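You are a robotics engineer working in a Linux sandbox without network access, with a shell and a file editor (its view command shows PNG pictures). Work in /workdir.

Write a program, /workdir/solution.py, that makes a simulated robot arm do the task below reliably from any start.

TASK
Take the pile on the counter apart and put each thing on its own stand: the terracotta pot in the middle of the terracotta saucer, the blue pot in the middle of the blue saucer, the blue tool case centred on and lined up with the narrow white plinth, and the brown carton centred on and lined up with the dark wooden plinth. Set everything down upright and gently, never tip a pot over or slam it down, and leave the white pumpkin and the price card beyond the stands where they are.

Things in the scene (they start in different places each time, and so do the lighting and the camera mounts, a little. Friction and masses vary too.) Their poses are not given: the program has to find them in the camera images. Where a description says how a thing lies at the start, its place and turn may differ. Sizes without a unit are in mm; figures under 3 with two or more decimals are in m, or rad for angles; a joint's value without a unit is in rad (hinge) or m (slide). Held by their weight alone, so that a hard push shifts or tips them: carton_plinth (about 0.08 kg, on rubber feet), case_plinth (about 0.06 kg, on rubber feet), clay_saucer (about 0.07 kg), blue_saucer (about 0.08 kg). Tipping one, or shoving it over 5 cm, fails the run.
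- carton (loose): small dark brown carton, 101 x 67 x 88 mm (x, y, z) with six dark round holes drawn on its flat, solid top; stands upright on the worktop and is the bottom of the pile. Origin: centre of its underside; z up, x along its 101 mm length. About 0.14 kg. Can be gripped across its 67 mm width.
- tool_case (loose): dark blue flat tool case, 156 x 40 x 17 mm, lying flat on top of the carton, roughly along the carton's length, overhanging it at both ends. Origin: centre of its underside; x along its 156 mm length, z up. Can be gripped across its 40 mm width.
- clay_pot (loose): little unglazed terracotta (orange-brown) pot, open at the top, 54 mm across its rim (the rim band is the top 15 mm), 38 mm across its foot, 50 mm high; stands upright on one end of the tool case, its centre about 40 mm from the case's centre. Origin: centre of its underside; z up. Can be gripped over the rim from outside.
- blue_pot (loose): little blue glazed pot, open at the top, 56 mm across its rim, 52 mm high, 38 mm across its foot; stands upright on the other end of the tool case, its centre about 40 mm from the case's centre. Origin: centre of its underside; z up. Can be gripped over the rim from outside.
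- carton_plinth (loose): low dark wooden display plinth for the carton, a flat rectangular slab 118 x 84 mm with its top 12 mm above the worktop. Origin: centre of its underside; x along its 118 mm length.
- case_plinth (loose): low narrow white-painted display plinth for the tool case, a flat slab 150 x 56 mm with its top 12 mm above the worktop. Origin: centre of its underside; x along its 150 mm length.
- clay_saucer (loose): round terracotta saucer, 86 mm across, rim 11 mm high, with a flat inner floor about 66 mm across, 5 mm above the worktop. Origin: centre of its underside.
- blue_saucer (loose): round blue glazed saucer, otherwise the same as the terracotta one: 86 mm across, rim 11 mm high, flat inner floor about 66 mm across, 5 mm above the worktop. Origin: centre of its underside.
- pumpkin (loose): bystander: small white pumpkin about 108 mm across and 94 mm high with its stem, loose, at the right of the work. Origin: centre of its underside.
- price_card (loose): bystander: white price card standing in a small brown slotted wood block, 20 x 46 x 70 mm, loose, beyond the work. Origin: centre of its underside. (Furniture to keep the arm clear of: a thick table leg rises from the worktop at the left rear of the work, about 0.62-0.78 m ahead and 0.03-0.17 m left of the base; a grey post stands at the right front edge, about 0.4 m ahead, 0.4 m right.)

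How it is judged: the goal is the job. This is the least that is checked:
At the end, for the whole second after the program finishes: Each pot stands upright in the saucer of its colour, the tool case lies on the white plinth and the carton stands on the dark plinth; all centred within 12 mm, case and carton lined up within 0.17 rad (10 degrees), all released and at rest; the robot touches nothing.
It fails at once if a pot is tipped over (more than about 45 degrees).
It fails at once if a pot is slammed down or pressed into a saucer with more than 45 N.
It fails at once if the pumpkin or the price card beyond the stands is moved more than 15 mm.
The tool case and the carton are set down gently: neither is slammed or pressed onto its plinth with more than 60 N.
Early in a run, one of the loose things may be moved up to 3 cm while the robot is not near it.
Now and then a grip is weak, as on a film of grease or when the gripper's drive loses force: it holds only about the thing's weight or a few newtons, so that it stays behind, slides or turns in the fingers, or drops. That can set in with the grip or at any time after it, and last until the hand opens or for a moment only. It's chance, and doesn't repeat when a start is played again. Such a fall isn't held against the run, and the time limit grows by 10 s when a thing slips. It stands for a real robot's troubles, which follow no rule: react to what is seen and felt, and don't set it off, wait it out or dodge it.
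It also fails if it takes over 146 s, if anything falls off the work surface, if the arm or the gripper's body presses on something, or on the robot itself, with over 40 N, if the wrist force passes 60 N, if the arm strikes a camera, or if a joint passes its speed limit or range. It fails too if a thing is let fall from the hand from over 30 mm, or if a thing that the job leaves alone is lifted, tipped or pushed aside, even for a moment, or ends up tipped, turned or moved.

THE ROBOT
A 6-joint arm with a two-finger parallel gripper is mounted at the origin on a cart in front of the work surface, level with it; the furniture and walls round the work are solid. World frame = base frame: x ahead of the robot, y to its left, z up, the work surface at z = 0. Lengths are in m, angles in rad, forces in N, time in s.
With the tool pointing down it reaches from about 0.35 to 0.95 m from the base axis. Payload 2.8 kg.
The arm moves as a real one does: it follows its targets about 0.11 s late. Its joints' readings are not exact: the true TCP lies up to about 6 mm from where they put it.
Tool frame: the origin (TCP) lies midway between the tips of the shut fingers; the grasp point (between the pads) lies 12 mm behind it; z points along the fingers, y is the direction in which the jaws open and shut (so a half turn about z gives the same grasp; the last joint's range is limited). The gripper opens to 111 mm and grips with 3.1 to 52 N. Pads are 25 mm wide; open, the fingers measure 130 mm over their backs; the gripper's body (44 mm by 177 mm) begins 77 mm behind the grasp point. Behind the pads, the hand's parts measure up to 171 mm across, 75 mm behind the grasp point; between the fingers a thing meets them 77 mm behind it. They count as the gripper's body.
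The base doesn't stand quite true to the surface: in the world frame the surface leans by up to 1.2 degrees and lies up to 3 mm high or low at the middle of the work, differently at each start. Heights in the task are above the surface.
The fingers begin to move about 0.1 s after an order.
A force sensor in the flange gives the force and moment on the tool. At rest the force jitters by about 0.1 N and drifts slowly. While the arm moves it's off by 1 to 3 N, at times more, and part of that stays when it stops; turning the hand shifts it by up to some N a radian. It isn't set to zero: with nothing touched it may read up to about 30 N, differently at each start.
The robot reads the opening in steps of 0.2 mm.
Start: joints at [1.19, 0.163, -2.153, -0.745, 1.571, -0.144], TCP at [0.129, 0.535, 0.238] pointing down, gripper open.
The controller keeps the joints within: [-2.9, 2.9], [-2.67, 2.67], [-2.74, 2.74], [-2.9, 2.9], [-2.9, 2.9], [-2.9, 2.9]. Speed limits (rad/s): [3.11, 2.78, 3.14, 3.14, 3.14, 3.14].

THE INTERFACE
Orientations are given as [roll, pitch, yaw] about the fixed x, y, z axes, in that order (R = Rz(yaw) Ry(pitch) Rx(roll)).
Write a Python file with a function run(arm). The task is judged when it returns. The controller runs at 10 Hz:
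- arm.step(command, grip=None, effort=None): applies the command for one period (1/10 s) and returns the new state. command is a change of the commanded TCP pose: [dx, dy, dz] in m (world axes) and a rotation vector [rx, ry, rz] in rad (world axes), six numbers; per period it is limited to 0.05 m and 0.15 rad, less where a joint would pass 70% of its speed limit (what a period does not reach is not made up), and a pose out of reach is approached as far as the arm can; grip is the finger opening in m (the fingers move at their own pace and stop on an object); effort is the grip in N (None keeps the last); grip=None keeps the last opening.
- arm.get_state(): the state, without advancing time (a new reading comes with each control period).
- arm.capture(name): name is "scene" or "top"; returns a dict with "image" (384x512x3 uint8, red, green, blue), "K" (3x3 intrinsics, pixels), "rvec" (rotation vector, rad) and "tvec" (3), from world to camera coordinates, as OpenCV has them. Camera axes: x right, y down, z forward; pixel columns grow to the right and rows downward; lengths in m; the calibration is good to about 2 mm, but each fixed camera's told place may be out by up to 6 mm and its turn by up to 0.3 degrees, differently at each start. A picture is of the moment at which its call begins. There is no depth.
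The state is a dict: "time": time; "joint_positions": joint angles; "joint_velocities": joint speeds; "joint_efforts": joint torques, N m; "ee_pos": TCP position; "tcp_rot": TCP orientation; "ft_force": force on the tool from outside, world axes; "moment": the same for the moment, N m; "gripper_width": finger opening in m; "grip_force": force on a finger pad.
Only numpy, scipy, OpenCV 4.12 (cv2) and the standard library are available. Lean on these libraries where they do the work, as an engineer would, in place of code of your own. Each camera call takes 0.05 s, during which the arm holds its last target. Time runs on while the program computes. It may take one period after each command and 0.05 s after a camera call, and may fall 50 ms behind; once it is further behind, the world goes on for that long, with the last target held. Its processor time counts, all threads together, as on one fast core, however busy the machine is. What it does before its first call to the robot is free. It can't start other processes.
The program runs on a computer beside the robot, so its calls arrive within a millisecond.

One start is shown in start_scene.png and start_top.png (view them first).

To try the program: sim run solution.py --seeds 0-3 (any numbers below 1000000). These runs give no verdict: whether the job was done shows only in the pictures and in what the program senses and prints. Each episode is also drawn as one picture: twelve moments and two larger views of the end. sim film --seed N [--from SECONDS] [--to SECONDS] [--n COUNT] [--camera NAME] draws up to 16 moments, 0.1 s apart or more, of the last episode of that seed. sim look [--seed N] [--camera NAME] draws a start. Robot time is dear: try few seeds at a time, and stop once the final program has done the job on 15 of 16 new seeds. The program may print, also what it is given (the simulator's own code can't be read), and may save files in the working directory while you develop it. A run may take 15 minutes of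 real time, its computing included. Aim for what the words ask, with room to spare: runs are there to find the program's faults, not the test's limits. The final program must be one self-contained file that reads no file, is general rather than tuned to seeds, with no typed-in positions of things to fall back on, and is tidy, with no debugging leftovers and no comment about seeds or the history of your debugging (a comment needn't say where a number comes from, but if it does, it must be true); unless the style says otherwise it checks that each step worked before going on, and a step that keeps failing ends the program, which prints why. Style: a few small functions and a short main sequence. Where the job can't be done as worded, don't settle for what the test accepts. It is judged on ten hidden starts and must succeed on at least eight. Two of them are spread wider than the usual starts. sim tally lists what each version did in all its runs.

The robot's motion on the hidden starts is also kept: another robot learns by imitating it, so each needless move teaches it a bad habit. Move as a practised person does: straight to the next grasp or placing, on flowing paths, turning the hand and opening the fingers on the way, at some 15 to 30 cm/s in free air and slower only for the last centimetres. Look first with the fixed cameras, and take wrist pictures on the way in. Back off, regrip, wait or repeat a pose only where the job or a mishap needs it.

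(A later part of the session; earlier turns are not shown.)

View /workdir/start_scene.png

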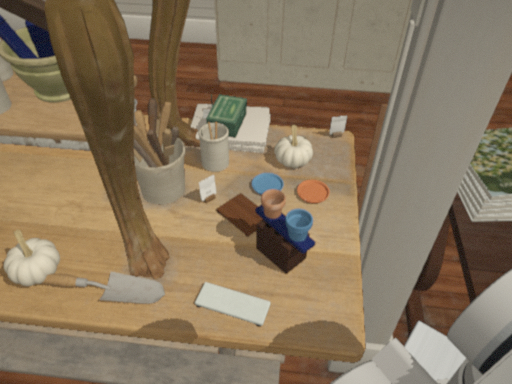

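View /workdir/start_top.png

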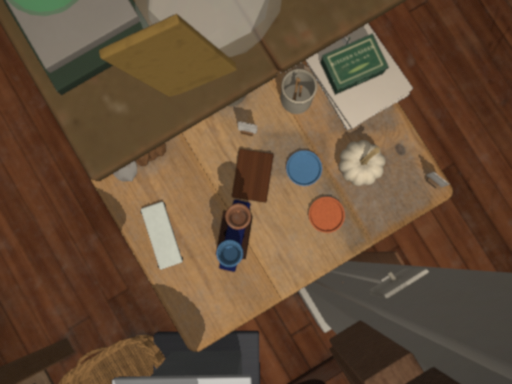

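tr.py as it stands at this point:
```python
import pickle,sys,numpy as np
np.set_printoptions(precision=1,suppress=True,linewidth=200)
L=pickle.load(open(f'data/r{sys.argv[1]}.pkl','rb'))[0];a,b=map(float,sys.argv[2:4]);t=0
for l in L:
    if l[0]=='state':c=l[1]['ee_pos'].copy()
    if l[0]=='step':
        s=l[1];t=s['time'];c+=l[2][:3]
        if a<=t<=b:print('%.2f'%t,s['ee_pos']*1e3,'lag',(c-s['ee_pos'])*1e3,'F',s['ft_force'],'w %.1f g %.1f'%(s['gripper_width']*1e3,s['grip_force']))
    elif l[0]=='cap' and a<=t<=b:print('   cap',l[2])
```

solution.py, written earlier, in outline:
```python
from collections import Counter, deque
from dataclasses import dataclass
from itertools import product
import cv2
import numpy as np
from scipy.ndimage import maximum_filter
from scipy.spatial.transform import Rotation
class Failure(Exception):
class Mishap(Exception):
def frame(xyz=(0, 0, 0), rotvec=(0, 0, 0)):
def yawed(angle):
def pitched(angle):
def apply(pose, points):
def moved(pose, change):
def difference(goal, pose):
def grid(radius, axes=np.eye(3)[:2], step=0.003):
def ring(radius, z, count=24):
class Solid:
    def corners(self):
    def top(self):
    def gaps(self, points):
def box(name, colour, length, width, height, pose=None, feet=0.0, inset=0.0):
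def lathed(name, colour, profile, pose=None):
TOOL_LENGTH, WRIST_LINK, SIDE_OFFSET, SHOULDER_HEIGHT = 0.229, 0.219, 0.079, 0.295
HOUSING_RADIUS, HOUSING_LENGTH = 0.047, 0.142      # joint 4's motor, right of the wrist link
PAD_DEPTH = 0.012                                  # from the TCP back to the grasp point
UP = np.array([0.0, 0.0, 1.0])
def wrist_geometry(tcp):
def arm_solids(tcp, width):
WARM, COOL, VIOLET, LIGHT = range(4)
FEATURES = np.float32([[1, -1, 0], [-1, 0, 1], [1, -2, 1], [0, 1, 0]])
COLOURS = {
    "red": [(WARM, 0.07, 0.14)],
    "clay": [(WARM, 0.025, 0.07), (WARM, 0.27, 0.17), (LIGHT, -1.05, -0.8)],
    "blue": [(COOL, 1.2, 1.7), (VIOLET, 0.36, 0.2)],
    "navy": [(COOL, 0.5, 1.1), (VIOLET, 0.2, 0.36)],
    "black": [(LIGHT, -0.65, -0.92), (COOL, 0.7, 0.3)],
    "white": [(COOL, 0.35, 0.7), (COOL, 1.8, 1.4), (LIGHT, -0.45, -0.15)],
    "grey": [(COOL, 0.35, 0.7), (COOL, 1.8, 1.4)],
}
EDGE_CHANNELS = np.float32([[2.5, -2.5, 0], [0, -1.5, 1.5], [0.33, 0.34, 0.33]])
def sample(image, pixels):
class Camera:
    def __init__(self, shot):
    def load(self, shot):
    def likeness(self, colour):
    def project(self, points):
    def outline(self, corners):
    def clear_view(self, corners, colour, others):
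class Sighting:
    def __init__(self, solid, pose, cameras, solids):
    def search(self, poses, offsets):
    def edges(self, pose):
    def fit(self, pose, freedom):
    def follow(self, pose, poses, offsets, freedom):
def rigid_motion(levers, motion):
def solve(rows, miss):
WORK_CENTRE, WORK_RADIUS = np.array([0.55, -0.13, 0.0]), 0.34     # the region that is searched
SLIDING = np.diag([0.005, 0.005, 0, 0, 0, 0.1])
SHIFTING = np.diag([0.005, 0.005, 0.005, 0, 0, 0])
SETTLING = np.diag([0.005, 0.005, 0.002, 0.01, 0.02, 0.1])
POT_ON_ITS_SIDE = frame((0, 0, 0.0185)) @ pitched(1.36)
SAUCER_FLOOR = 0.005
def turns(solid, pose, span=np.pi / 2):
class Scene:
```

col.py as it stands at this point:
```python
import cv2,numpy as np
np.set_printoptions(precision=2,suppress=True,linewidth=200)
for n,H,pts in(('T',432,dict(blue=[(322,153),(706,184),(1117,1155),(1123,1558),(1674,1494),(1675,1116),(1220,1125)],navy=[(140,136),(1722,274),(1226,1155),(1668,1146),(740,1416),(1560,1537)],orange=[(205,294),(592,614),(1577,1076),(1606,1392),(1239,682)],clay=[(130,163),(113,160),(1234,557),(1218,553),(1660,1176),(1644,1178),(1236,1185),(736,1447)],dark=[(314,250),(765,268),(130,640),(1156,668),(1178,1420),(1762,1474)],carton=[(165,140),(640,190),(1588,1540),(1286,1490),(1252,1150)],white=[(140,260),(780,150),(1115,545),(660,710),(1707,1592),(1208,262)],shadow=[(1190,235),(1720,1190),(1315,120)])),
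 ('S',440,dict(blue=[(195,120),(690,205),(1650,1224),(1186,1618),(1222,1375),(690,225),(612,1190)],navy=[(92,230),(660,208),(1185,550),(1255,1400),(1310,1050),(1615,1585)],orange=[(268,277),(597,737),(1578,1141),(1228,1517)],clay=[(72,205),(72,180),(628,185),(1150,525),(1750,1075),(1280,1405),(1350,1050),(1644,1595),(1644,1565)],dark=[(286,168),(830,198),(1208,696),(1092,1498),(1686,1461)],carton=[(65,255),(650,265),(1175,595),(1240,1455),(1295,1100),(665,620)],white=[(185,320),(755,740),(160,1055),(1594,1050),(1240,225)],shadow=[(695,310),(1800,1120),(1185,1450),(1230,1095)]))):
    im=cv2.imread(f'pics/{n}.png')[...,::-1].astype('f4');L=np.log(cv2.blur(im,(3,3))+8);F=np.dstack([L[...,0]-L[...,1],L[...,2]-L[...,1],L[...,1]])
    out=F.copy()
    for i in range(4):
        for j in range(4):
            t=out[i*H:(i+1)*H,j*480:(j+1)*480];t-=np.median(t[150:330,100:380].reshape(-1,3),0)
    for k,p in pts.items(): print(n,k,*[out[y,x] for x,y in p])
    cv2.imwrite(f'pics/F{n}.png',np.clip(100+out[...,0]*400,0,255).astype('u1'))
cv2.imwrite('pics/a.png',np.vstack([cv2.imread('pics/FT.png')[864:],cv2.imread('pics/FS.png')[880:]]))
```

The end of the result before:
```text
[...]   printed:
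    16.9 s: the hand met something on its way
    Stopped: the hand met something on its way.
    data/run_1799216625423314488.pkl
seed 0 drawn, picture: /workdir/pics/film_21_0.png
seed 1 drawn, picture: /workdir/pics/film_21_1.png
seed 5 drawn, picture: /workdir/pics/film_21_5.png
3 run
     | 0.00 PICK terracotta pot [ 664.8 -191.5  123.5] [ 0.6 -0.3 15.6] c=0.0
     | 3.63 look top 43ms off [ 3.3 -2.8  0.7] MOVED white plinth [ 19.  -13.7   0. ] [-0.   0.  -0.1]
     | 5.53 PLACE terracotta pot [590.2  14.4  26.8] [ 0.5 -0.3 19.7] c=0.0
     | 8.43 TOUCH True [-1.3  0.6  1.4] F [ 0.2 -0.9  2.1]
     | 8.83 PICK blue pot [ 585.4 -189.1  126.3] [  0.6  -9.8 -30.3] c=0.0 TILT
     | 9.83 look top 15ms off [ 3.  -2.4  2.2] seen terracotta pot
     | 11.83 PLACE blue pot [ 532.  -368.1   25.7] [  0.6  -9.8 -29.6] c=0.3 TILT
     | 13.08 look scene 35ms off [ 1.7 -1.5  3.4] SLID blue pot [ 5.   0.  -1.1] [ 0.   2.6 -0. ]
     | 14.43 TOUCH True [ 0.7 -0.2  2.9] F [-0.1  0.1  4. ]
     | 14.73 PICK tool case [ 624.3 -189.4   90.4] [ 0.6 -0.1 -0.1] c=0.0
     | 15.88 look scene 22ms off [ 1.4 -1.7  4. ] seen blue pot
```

```bash
cd /workdir; cat > rp.py <<'E'
# show recorded pictures with the model as the program held it (replay of the same code)
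import pickle,sys,numpy as np,cv2
import dev as S
seed=sys.argv[1];times=list(map(float,sys.argv[2:]));L=pickle.load(open(f'data/r{seed}.pkl','rb'))[0];it=iter(L);O=[]
class A:
    def get_state(s):return next(it)[1]
    def step(s,*a):l=next(it);assert l[0]=='step';return l[1]
    def capture(s,n):l=next(it);assert l[0]=='cap';return l[1]
up=S.Scene.update
def u(sc,n,shot,tcp,w):
    up(sc,n,shot,tcp,w)
    if any(abs(S._T[0]-t)<.03 for t in times):
        u0,v0,k=(145,100,2.7) if n=='scene' else (120,90,2.7);c=sc.cameras[n]
        o=cv2.resize(shot['image'][v0:v0+230,u0:u0+240],None,fx=k,fy=k,interpolation=cv2.INTER_CUBIC)
        for s in sc.things[:8]+sc.arm[:1]:
            P,m,miss,_=sc.sighting(s,s.pose,[n]).edges(s.pose)
            for p,e in zip(c.project(P),miss): cv2.circle(o,(int((p[0]-u0+.5)*k),int((p[1]-v0+.5)*k)),1,(0,255,0) if abs(e)<1 else (255,0,0),-1)
        cv2.putText(o,'%s %.2f'%(seed,S._T[0]),(5,20),0,.7,(255,255,0),2);O.append(o)
S.Scene.update=u
try:S._run(A())
except (AssertionError,StopIteration):print('diverged',S._T)
while len(O)%3:O.append(O[0]*0)
cv2.imwrite(f'pics/a{seed}.png',np.vstack([np.hstack(O[i:i+3]) for i in range(0,len(O),3)])[...,::-1])
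E
python3 rp.py 0 6.49 8.29 11.74 15.09 20.69; python3 rp.py 1 14.7 17.15 20.25 20.6 25.6 32.65 29.5 35.4; python3 tr.py 0 4.5 5.6;python3 tr.py 0 6.9 7.8;  python3 tr.py 0 15.7 16.4;python3 tr.py 1 15.8 17.3; python3 tr.py 5 16.3 19
```

View /workdir/pics/a0.png

View /workdir/pics/a1.png

```text
7.5 s: the hand met something on its way
16.2 s: the hand met something on its way
18.1 s: the hand met something on its way
19.9 s: the hand met something on its way
21.8 s: the hand met something on its way
23.7 s: the hand met something on its way
Stopped: the blue pot is not on its stand after five tries.
Done: each thing is on its stand.
4.54 [599.6 -18.2 132.9] lag [-0.4  0.2 -1.3] F [ 13.5   8.  -23.3] w 80.0 g 0.0
4.64 [599.7 -18.2 132.9] lag [-0.4  0.2 -1.3] F [ 13.6   7.8 -23.1] w 72.3 g 0.0
4.74 [599.7 -18.  132.9] lag [-0.4  0.1 -1.3] F [ 13.3   8.2 -22.9] w 60.8 g 0.1
4.84 [599.7 -18.1 132.9] lag [-0.4  0.1 -1.3] F [ 13.4   7.9 -22.8] w 52.7 g 12.0
4.94 [599.7 -18.1 132.9] lag [-0.4  0.1 -1.3] F [ 13.5   7.8 -22.7] w 52.7 g 12.0
5.04 [599.7 -18.1 132.9] lag [-0.4  0.1  0.2] F [ 13.2   7.5 -22.9] w 52.7 g 12.0
5.14 [599.7 -18.1 132.9] lag [-0.4  0.1  4.7] F [ 13.4   7.8 -22.9] w 52.7 g 12.0
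5.24 [597.6 -17.7 133. ] lag [ 1.7 -0.2 13.6] F [ 14.    7.3 -25.4] w 52.7 g 12.0
5.34 [594.4 -17.1 139.1] lag [ 4.9 -0.8 21. ] F [ 13.    8.  -25.9] w 52.7 g 12.0
5.44 [595.2 -17.3 154.2] lag [ 3.7 -0.9 23.9] F [ 13.1   8.  -25. ] w 52.7 g 12.0
5.54 [594.3 -17.2 171.9] lag [-3.9 -5.7 26. ] F [ 14.1   8.6 -24.3] w 52.7 g 12.0
6.94 [ 426.7 -108.2   71.2] lag [ -1.3  -1.  -16. ] F [ 13.4   7.5 -24.5] w 52.7 g 12.0
7.04 [ 426.5 -108.1   57.7] lag [ -1.   -1.1 -12.6] F [ 13.6   6.8 -24.2] w 52.7 g 12.0
7.14 [ 425.8 -107.8   47.3] lag [-0.3 -1.5 -9.6] F [ 13.4   7.8 -23.5] w 52.7 g 12.0
7.24 [ 424.7 -107.3   39.3] lag [ 0.7 -1.9 -6.8] F [ 14.    7.7 -25.6] w 52.7 g 12.0
7.34 [ 424.2 -107.    34. ] lag [ 1.3 -2.2 -4.7] F [ 14.3   6.8 -24.7] w 52.7 g 12.0
7.44 [ 424.5 -107.1   31.2] lag [ 1.  -2.2 -3.6] F [ 7.7 11.8 -1.9] w 52.7 g 12.0
7.54 [ 424.9 -107.2   30.4] lag [-0.4  0.2  2.7] F [ 9.9 12.5 -4.4] w 52.5 g 12.0
7.64 [ 425.1 -107.5   31.9] lag [-0.7  0.4  2.8] F [ 13.6   7.4 -25.1] w 52.5 g 12.0
   cap top
7.79 [ 425.9 -107.9   35.8] lag [-0.1  1.1  2.9] F [ 13.8   7.8 -25.1] w 52.5 g 12.0
15.74 [ 644.1 -277.6   54.2] lag [ -2.6  -3.9 -15.3] F [ 14.5   5.2 -21.3] w 55.9 g 12.0
15.84 [ 644.1 -278.3   44.4] lag [ -2.6  -3.2 -12.5] F [ 13.8   5.8 -21.7] w 55.9 g 12.0
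15.94 [ 643.  -279.4   35.4] lag [-1.6 -2.1 -8.3] F [ 13.4   5.4 -22.1] w 55.9 g 12.0
16.04 [ 642.2 -280.1   29.1] lag [-0.7 -1.3 -4.8] F [ 11.7   5.  -18.3] w 55.9 g 12.0
16.14 [ 643.7 -281.5   28.7] lag [-2.2  0.  -5.8] F [10.4  7.2 -4.2] w 55.9 g 12.0
16.24 [ 644.2 -281.9   28.7] lag [-0.5  0.4  2. ] F [10.4  6.6 -6.3] w 55.9 g 12.0
16.34 [ 644.2 -282.    29. ] lag [-0.5  0.5  3.2] F [ 13.2   4.7 -21.9] w 55.9 g 12.0
15.85 [544.9 -41.6  91.8] lag [-0.8  0.5 -1.6] F [ -9.4 -13.1   4. ] w 66.1 g 4.9
15.95 [545.1 -41.8  92. ] lag [-1.   0.6 -1.8] F [ -4.9 -16.2  -1.2] w 58.4 g 2.5
16.05 [545.1 -41.7  92. ] lag [-1.   0.5 -1.7] F [ -4.7 -15.3  -1.6] w 46.6 g 2.3
16.15 [545.1 -41.7  92. ] lag [-1.   0.5 -1.7] F [ -4.6 -16.1  -0.7] w 39.4 g 12.9
16.25 [545.1 -41.7  92. ] lag [-1.   0.6 -1.8] F [ -4.8 -16.4  -0.9] w 39.4 g 12.8
16.35 [545.1 -41.7  92. ] lag [-1.   0.6 -0.2] F [ -4.8 -16.3  -0.9] w 39.4 g 12.8
16.45 [545.1 -41.7  92. ] lag [-1.   0.5  4.3] F [ -4.1 -16.3  -2.4] w 39.4 g 12.7
16.55 [542.8 -40.8  92.4] lag [ 1.3 -0.5 12.8] F [ -4.3 -13.3  -8.2] w 39.4 g 12.0
16.65 [540.4 -40.2  98.9] lag [  6.4 -10.4  14.6] F [ -4.8 -13.4  -8. ] w 39.4 g 12.0
16.75 [543.6 -44.6 109.8] lag [  8.1 -22.9   7.3] F [ -5.5 -11.1  -6.7] w 39.4 g 12.0
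16.85 [550.8 -60.7 117.4] lag [  7.2 -28.4   1.4] F [ -3.2 -12.7  -8.2] w 39.4 g 12.0
16.95 [557.8 -82.2 122. ] lag [  7.7 -32.8  -2.8] F [ -4.4 -12.9  -5.3] w 39.4 g 12.0
17.05 [ 565.9 -107.4  124.3] lag [  7.4 -34.5  -5.1] F [ -4.  -12.8  -7.7] w 39.4 g 12.0
17.15 [ 573.6 -133.9  124. ] lag [  7.5 -34.8  -4.8] F [ -2.8 -11.6  -8.2] w 39.4 g 12.0
   cap top
17.30 [ 582.2 -165.8  122.4] lag [  6.4 -30.   -3.3] F [ -3.9 -12.9  -8.6] w 39.4 g 12.0
16.33 [ 607.1 -203.7  125.5] lag [ 10.5  11.5 -11.2] F [  6.4 -18.2  -2. ] w 66.1 g 0.0
16.43 [ 616.4 -194.   117. ] lag [  6.    5.9 -11.3] F [  8.1 -18.3  -3.7] w 66.1 g 0.0
16.53 [ 620.1 -188.1  105.6] lag [ 2.8  0.3 -7.7] F [  7.4 -17.4  -3.4] w 66.1 g 0.0
16.63 [ 620.1 -186.5   95.7] lag [ 2.7 -1.3 -3.4] F [  6.2 -18.1  -3.3] w 66.1 g 0.0
16.73 [ 621.3 -187.    91. ] lag [ 1.5 -0.8 -2.3] F [  6.1 -18.1  -1.3] w 66.1 g 1.1
16.83 [ 623.3 -187.8   90.3] lag [-0.5 -0.  -3.6] F [ -2.  -14.3  22.5] w 66.1 g 12.7
16.93 [ 624.  -188.    90.3] lag [-0.6  0.3  2.1] F [ -2.5 -13.5  24.4] w 66.1 g 13.5
17.03 [ 623.9 -188.    90.4] lag [-0.6  0.3  3.4] F [  0.9 -14.8  13.2] w 66.1 g 8.0
   cap top
17.18 [ 623.4 -187.9   91.1] lag [-0.3  0.6  7.4] F [  8.4 -18.3  -1.9] w 66.1 g 0.7
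17.28 [ 622.8 -187.6   93.4] lag [ 0.6 -0.2 -0.3] F [  7.1 -18.2  -2. ] w 66.1 g 0.0
Traceback (most recent call last):
  File "/workdir/rp.py", line 23, in <module>
    cv2.imwrite(f'pics/a{seed}.png',np.vstack([np.hstack(O[i:i+3]) for i in range(0,len(O),3)])[...,::-1])
                                    ~~~~~~~~~^^^^^^^^^^^^^^^^^^^^^^^^^^^^^^^^^^^^^^^^^^^^^^^^^^
ValueError: need at least one array to concatenate
Traceback (most recent call last):
  File "/workdir/rp.py", line 23, in <module>
    cv2.imwrite(f'pics/a{seed}.png',np.vstack([np.hstack(O[i:i+3]) for i in range(0,len(O),3)])[...,::-1])
                                    ~~~~~~~~~^^^^^^^^^^^^^^^^^^^^^^^^^^^^^^^^^^^^^^^^^^^^^^^^^^
ValueError: need at least one array to concatenate
```

```text
The path /workdir/pics/a0.png does not exist. Please provide a valid path.
```

```text
The path /workdir/pics/a1.png does not exist. Please provide a valid path.
```

```bash
cd /workdir; sed -i 's/S._run(A())/S._run(S._Arm(A()))/' rp.py; python3 rp.py 0 6.49 8.29 11.74 15.09 20.69 >/dev/null; python3 rp.py 1 14.7 17.15 20.25 20.6 25.6 32.65 29.5 35.4
```

View /workdir/pics/a0.png

View /workdir/pics/a1.png

```text
Done: each thing is on its stand.
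```

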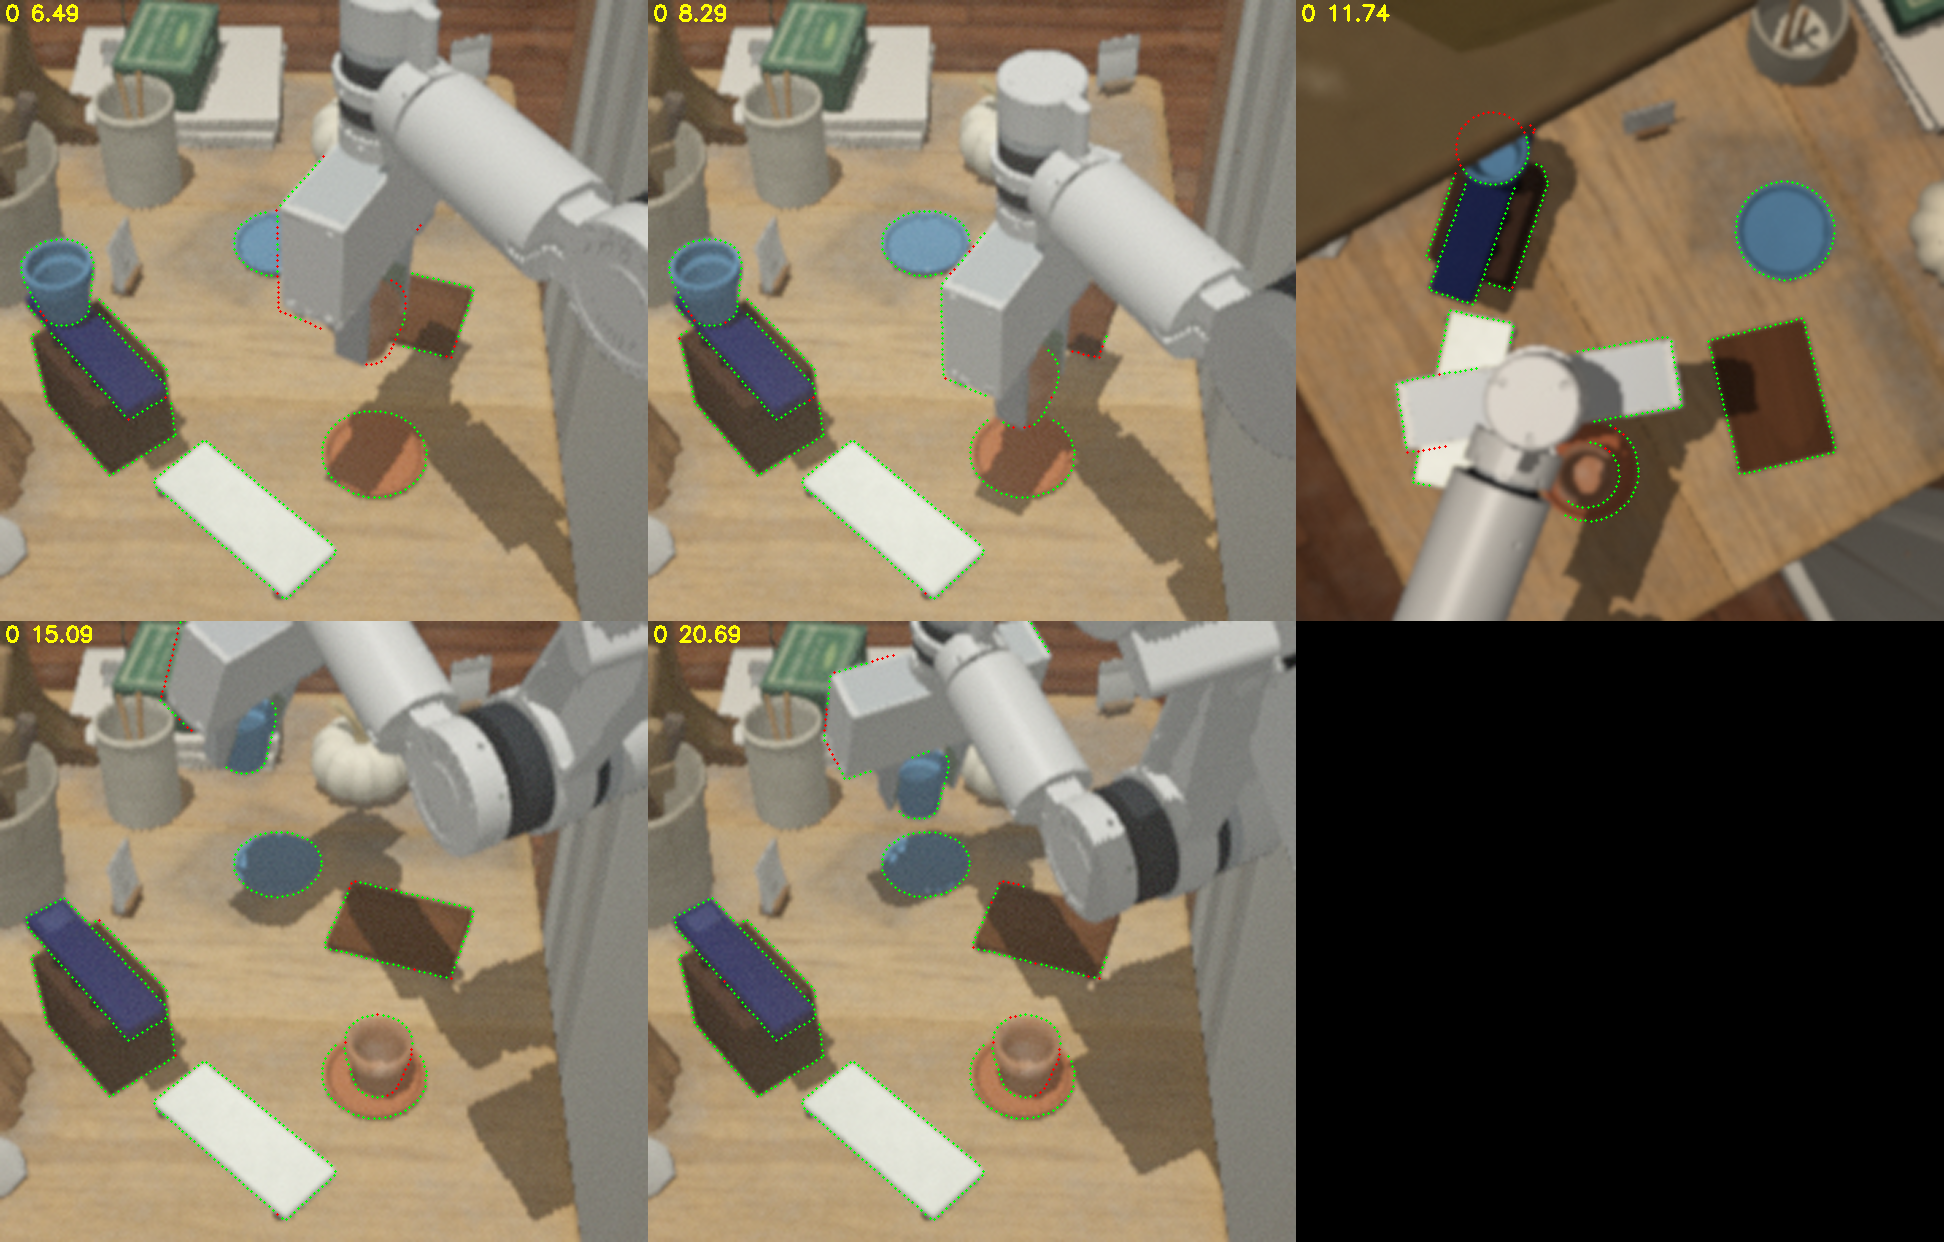

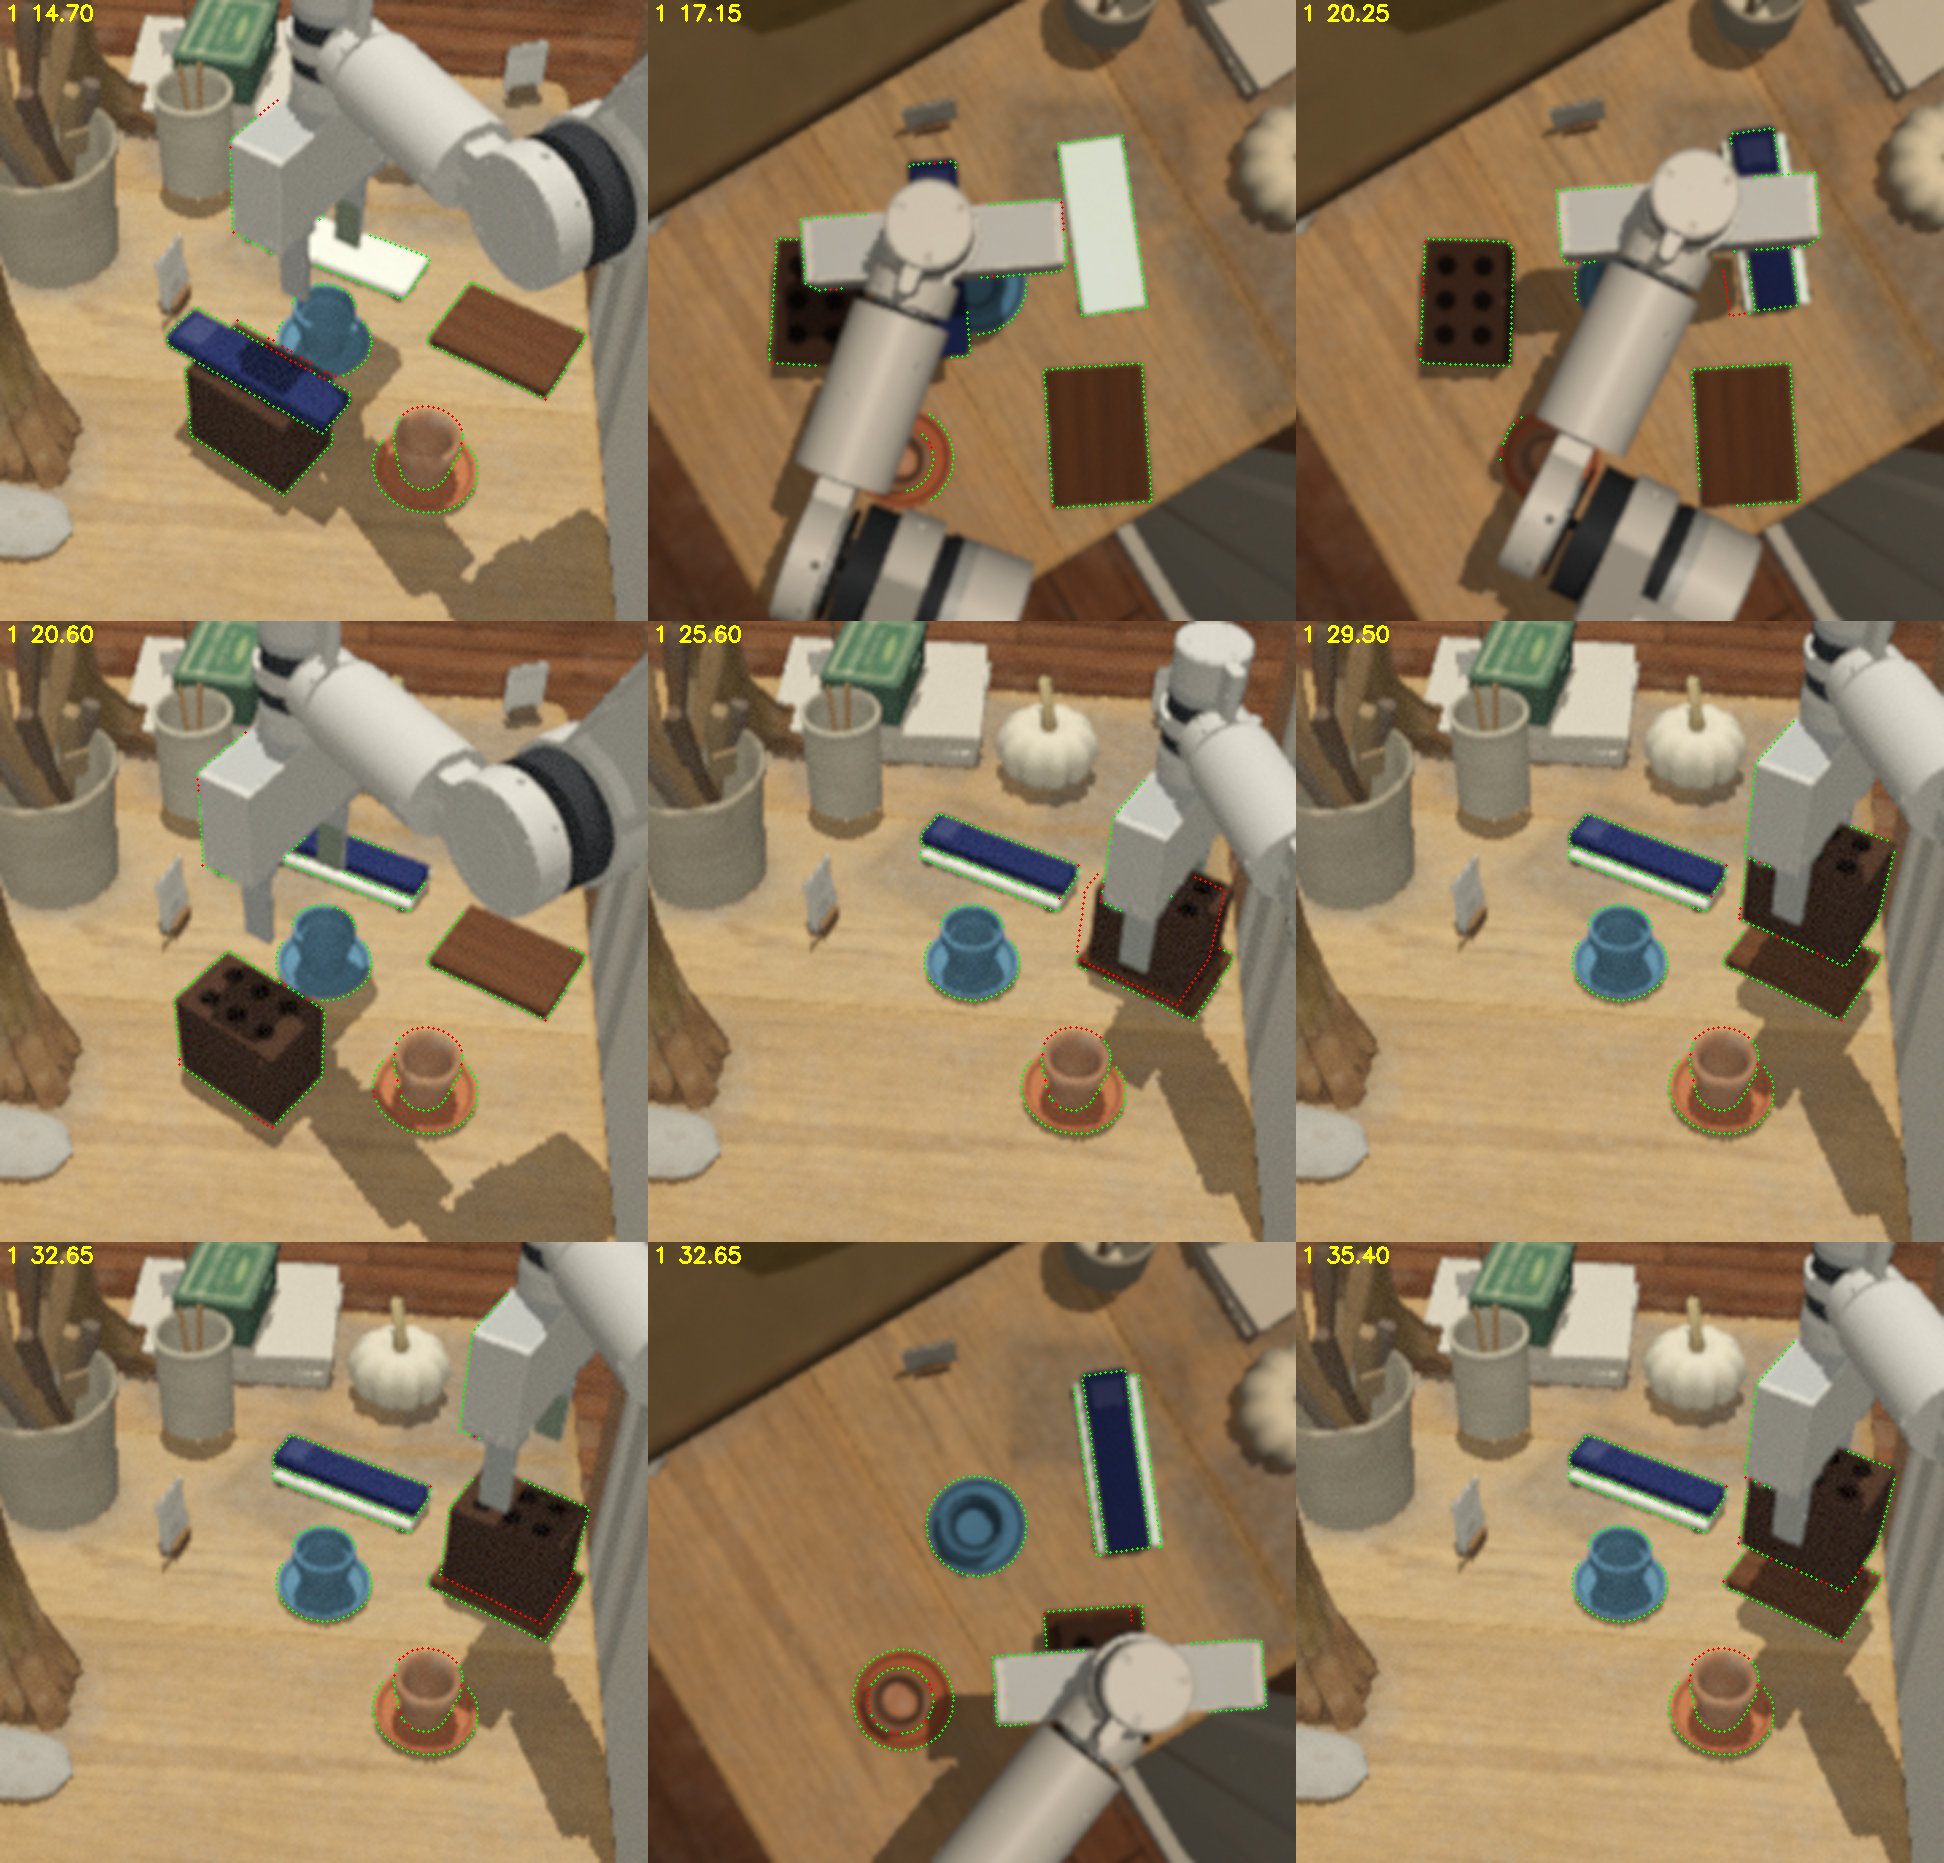

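```bash
cd /workdir; mkdir -p old; cp data/r*.pkl old/; cat > hc.py <<'E'
from solution import *
import pickle,sys
np.set_printoptions(precision=1,suppress=True,linewidth=220)
def looks(f):
    L=pickle.load(open(f,'rb'))[0];sc=Scene({l[2]:l[1] for l in L[:2]});sc.survey_stands();sc.survey_pile();o=[]
    for i,l in enumerate(L):
        if l[0]=='cap' and i>3 and L[i-1][0]=='step' and L[i-2][0]=='step':
            s,p=L[i-1][1],L[i-2][1];v=(s['ee_pos']-p['ee_pos'])/.1
            o.append((l[2],l[1],frame(s['ee_pos'],Rotation.from_euler('xyz',s['tcp_rot']).as_rotvec()),s['gripper_width'],v,s['time']))
    sc.things=[];return sc,o
def parts(tcp,w,g):
    A=arm_solids(tcp,w);h=tcp@pitched(np.pi)
    A[0].pose=h;A[0].points=np.array(list(product((-g[0],g[0]),(-g[1],g[1]),(g[2],g[3]))))
    for a,k in zip(A[1:3],(1,-1)):
        a.pose=h;a.points=np.array([(x,k*(w/2+t),z) for x in(-g[4],g[4]) for t,z in((0,g[5]),(g[6],g[5]),(0,.089),(g[7],.089))])
    return A
if __name__=='__main__':
  R=[looks(f) for f in sys.argv[1:]];n=len(R)
  x=np.r_[.022,.0885,.089,.178,.0125,0,.005,.007,0,0,np.tile([0,-.001,.002],n)]
  def model(x,r,l): return parts(frame(x[10+3*r:13+3*r]-l[4]*x[8+(l[0]=='top')]*10)@l[2],l[3],x)
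  for it in range(4):
    rows=[];ms=[];per=[]
    for r,(sc,o) in enumerate(R):
        for l in o:
            sc.cameras[l[0]].load(l[1]);sc.arm=model(x,r,l);idx=[*range(10),*range(10+3*r,13+3*r)];B=[model(x+1e-3*np.eye(len(x))[k],r,l) for k in idx];M=[];E=[]
            for j,a in enumerate(sc.arm[:3]):
                P,m,miss,_=sc.sighting(a,a.pose,[l[0]]).edges(a.pose);C=a.corners();row=np.zeros((len(P),len(x)))
                pr=np.array([(p,q) for p in range(8) for q in range(p)]);d=np.linalg.norm(P[:,None]-C,axis=2);e=(d[:,pr[:,0]]+d[:,pr[:,1]]-np.linalg.norm(C[pr[:,0]]-C[pr[:,1]],axis=1)).argmin(1);p,q=pr[e].T;ii=np.arange(len(P));t=(d[ii,p]/(d[ii,p]+d[ii,q]))[:,None]
                for k,b in zip(idx,B): D=(b[j].corners()-C)/1e-3;row[:,k]=((D[p]*(1-t)+D[q]*t)*m).sum(1)
                rows.append(row);ms.append(miss);M.append(m);E.append(miss)
            E=np.concatenate(E);per.append((r,l[0],round(l[5],1),(l[2][:3,3]*1e3).round(),(l[4]*1e3).round(),solve(np.vstack(M)*.002,E)*2,len(E),np.mean(abs(E)<1).round(2)))
    x+=solve(np.vstack(rows)*.003,np.concatenate(ms))*.003;print(x*1e3)
  for p in per[:70]:print(*p)
  O=[]
  for r,(sc,o) in enumerate(R[:3]):
    for l in [l for l in o if l[0]=='scene'][:5]:
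        c=sc.cameras['scene'];c.load(l[1]);sc.arm=model(x,r,l);u0,v0=np.maximum(c.project(l[2][None,:3,3])[0].astype(int)-(45,85),0);k=5
        im=cv2.resize(l[1]['image'][v0:v0+110,u0:u0+80],None,fx=k,fy=k,interpolation=cv2.INTER_CUBIC)
        for s in sc.arm[:3]:
            P,m,miss,_=sc.sighting(s,s.pose,['scene']).edges(s.pose)
            for p,e in zip(c.project(P),miss): cv2.circle(im,(int((p[0]-u0+.5)*k),int((p[1]-v0+.5)*k)),1,(0,255,0) if abs(e)<1 else (255,0,0),-1)
        O.append(im)
  cv2.imwrite('pics/a.png',np.vstack([np.hstack(O[i:i+5]) for i in(0,5,10)])[...,::-1])
E
OMP_NUM_THREADS=1 python3 hc.py old/r0.pkl old/r1.pkl old/r5.pkl
```

View /workdir/pics/a.png

```text
[ 21.8  88.5  95.5 185.6  12.1   2.    8.   12.4   0.    0.    0.6  -3.   -4.5  -0.2   1.6  -5.1   2.4  -2.1  -3.1]
[ 21.8  88.5  97.4 187.4  12.3   2.6   7.4  12.5   0.    0.    0.9  -3.1  -6.   -0.2   1.6  -6.9   2.6  -2.2  -4.9]
[ 21.8  88.5  97.8 187.7  12.3   2.8   7.3  12.5   0.    0.    1.   -3.1  -6.4  -0.2   1.6  -7.4   2.6  -2.2  -5.3]
[ 21.8  88.5  97.9 187.8  12.3   3.    7.4  12.6   0.    0.    1.   -3.1  -6.5  -0.2   1.6  -7.5   2.6  -2.3  -5.4]
0 top 3.0 [520.  83. 242.] [ 195. -211.   12.] [ 1.2  0.6 -0.2] 76 0.82
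0 scene 3.4 [573.  23. 238.] [ 169. -195.  -32.] [0.1 0.8 1. ] 112 0.83
0 top 6.0 [498. -71. 213.] [-248. -135.   -9.] [0.8 0.1 0.4] 83 0.94
0 scene 6.5 [ 434. -107.  162.] [ -84.  -55. -242.] [-1.   0.4  0.7] 77 0.82
0 top 7.6 [ 425. -107.   32.] [ 3. -2. 14.] [-1.2  0.3  0.4] 72 0.79
0 scene 8.3 [ 423. -106.   97.] [-25.  12. 205.] [-1.4  0.6  0.4] 70 0.67
0 top 11.7 [495. -86. 190.] [247.  79.  18.] [-0.2  0.2  0.9] 83 0.9
0 scene 12.1 [575. -64. 188.] [269.  71.   8.] [0.4 1.  0.6] 64 0.61
0 top 14.7 [ 662. -171.  191.] [ -55. -275.   13.] [ 0.5 -0.5  1. ] 100 0.87
0 scene 15.1 [ 648. -247.  177.] [ -29. -234.  -94.] [-0.3  1.   0.1] 65 0.75
0 top 16.6 [ 644. -282.   45.] [-9.  6. 86.] [-0.5 -0.6  0.4] 85 0.93
0 scene 17.1 [ 645. -287.  120.] [  1. -30. 232.] [-0.5  0.4 -0.3] 68 0.78
0 top 18.2 [ 643. -286.   29.] [ 2. -1.  8.] [-0.5 -0.8  0.4] 85 0.98
0 scene 18.9 [ 644. -284.   98.] [  2.  -1. 218.] [-0.6  0.  -0.5] 81 0.69
0 top 20.0 [ 645. -283.   29.] [ 0. -0.  3.] [-0.5 -0.8  0.4] 84 0.98
0 scene 20.7 [ 646. -282.   99.] [  0.  -0. 217.] [-0.5  0.4 -0.3] 81 0.67
0 top 21.9 [ 642. -280.   29.] [0. 0. 1.] [-0.6 -0.7  0.4] 74 0.99
0 scene 22.6 [ 642. -280.  100.] [ -1.   0. 218.] [-0.5  0.4 -0.5] 83 0.69
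1 top 3.0 [499.  65. 243.] [ 180. -219.    8.] [ 1.2  0.2 -1. ] 81 0.88
1 scene 3.4 [550.  -2. 241.] [ 169. -218.  -12.] [ 0.3 -0.7  0.3] 107 0.79
1 top 6.0 [502. -64. 205.] [-288.  -79.  -10.] [ 1.  -0.2 -0. ] 84 1.0
1 scene 6.4 [425. -92. 162.] [ -98.  -42. -215.] [-0.4 -0.6  0.7] 76 0.84
1 top 9.1 [413. -94.  92.] [-30.  13. 207.] [-0.4  0.3  0.4] 79 1.0
1 scene 9.4 [432. -89. 171.] [138.  54. 254.] [-0.1 -0.7  0.4] 87 0.9
1 top 11.7 [515. -58. 178.] [  93. -142.  143.] [ 1.3 -0.1 -0.2] 80 0.92
1 scene 12.1 [ 554. -144.  152.] [  69. -155. -214.] [-0.1 -0.4  0.2] 87 0.8
1 top 14.2 [ 562. -161.   40.] [ 5. -2. 98.] [0.5 0.8 0.1] 72 0.85
1 scene 14.7 [ 559. -150.  116.] [ -7.  91. 240.] [-0.1 -0.5 -0.3] 84 0.87
1 top 17.1 [ 574. -134.  124.] [  77. -266.   -4.] [0.6 0.1 0.5] 76 0.88
1 scene 17.5 [ 598. -214.  123.] [  86. -263.   -6.] [-0.1  0.2  0.1] 65 0.83
1 top 20.2 [ 592. -208.  119.] [-88. 278.  17.] [0.6 0.4 0.2] 70 0.96
1 scene 20.6 [ 569. -128.  116.] [-74. 263.  -5.] [-0.3 -0.2 -0.2] 89 0.89
1 top 23.4 [ 503. -111.  144.] [-137. -248.  -20.] [ 0.8 -0.1  0.2] 80 0.99
1 scene 23.7 [ 465. -185.  141.] [-115. -247.    2.] [-0.8  0.5 -0.6] 78 0.81
1 top 25.4 [ 431. -262.   52.] [ 0. -0.  0.] [-0.5  0.6 -0.2] 67 1.0
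1 scene 26.8 [ 430. -262.  149.] [ 3. -3. 12.] [-0.5  0.1  0.1] 72 0.96
1 top 28.9 [ 438. -254.   49.] [ 0. -0. -1.] [-0.3  0.8  0.1] 66 1.0
1 scene 29.5 [ 433. -250.  110.] [-18.  15. 202.] [-0.7  0.7 -0.3] 69 0.78
1 top 31.4 [ 436. -263.   49.] [-0.  0. -0.] [-0.2  0.7 -0.1] 65 1.0
1 scene 32.6 [ 436. -262.  148.] [ 4. -3. 15.] [-0.4  0.2  0.2] 74 0.97
1 top 34.8 [ 438. -253.   49.] [ 1. -1. -0.] [-0.3  0.8  0.1] 67 1.0
1 scene 35.4 [ 433. -250.  110.] [-16.  13. 203.] [-0.6  0.5 -0.3] 67 0.81
1 top 37.2 [ 438. -263.   53.] [ 0. -0.  0.] [0.4 0.6 0.2] 65 1.0
1 scene 38.5 [ 437. -262.  148.] [ 3. -2. 11.] [-0.5  0.1  0.1] 75 0.97
2 top 3.6 [582. -82. 243.] [ 166. -225.    2.] [ 0.6 -1.1 -0.3] 73 0.93
2 scene 4.0 [ 629. -146.  243.] [ 163. -213.   -0.] [0.3 0.8 0.4] 83 0.82
2 top 6.7 [613. -54. 203.] [-94. 262.  -5.] [-0.  -0.8 -1. ] 73 0.74
2 scene 7.1 [594.   7. 171.] [ -42.  138. -204.] [-0.   0.9  0.2] 77 0.7
2 top 9.8 [586.  -0. 171.] [  11. -147.  235.] [ 0.3 -0.3 -1.3] 71 0.77
2 scene 10.3 [588. -99. 190.] [  -3. -254.   -4.] [0.3 0.2 0.1] 97 0.79
2 top 12.7 [ 556. -263.  180.] [ -81. -267.   19.] [-0.2  0.3 -0.5] 83 0.78
2 scene 13.1 [ 536. -340.  166.] [ -69. -221. -129.] [-0.1 -0.3  0.3] 90 0.84
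2 top 15.5 [ 529. -351.  113.] [ 21. 123. 219.] [-0.1  0.3 -0.3] 75 1.0
2 scene 15.9 [ 553. -272.  126.] [ 80. 276. -42.] [-0.3 -0.5  0.6] 88 0.7
2 top 17.0 [ 624. -188.   90.] [-0. -0.  1.] [-0.7 -0.2 -0.2] 68 0.97
```

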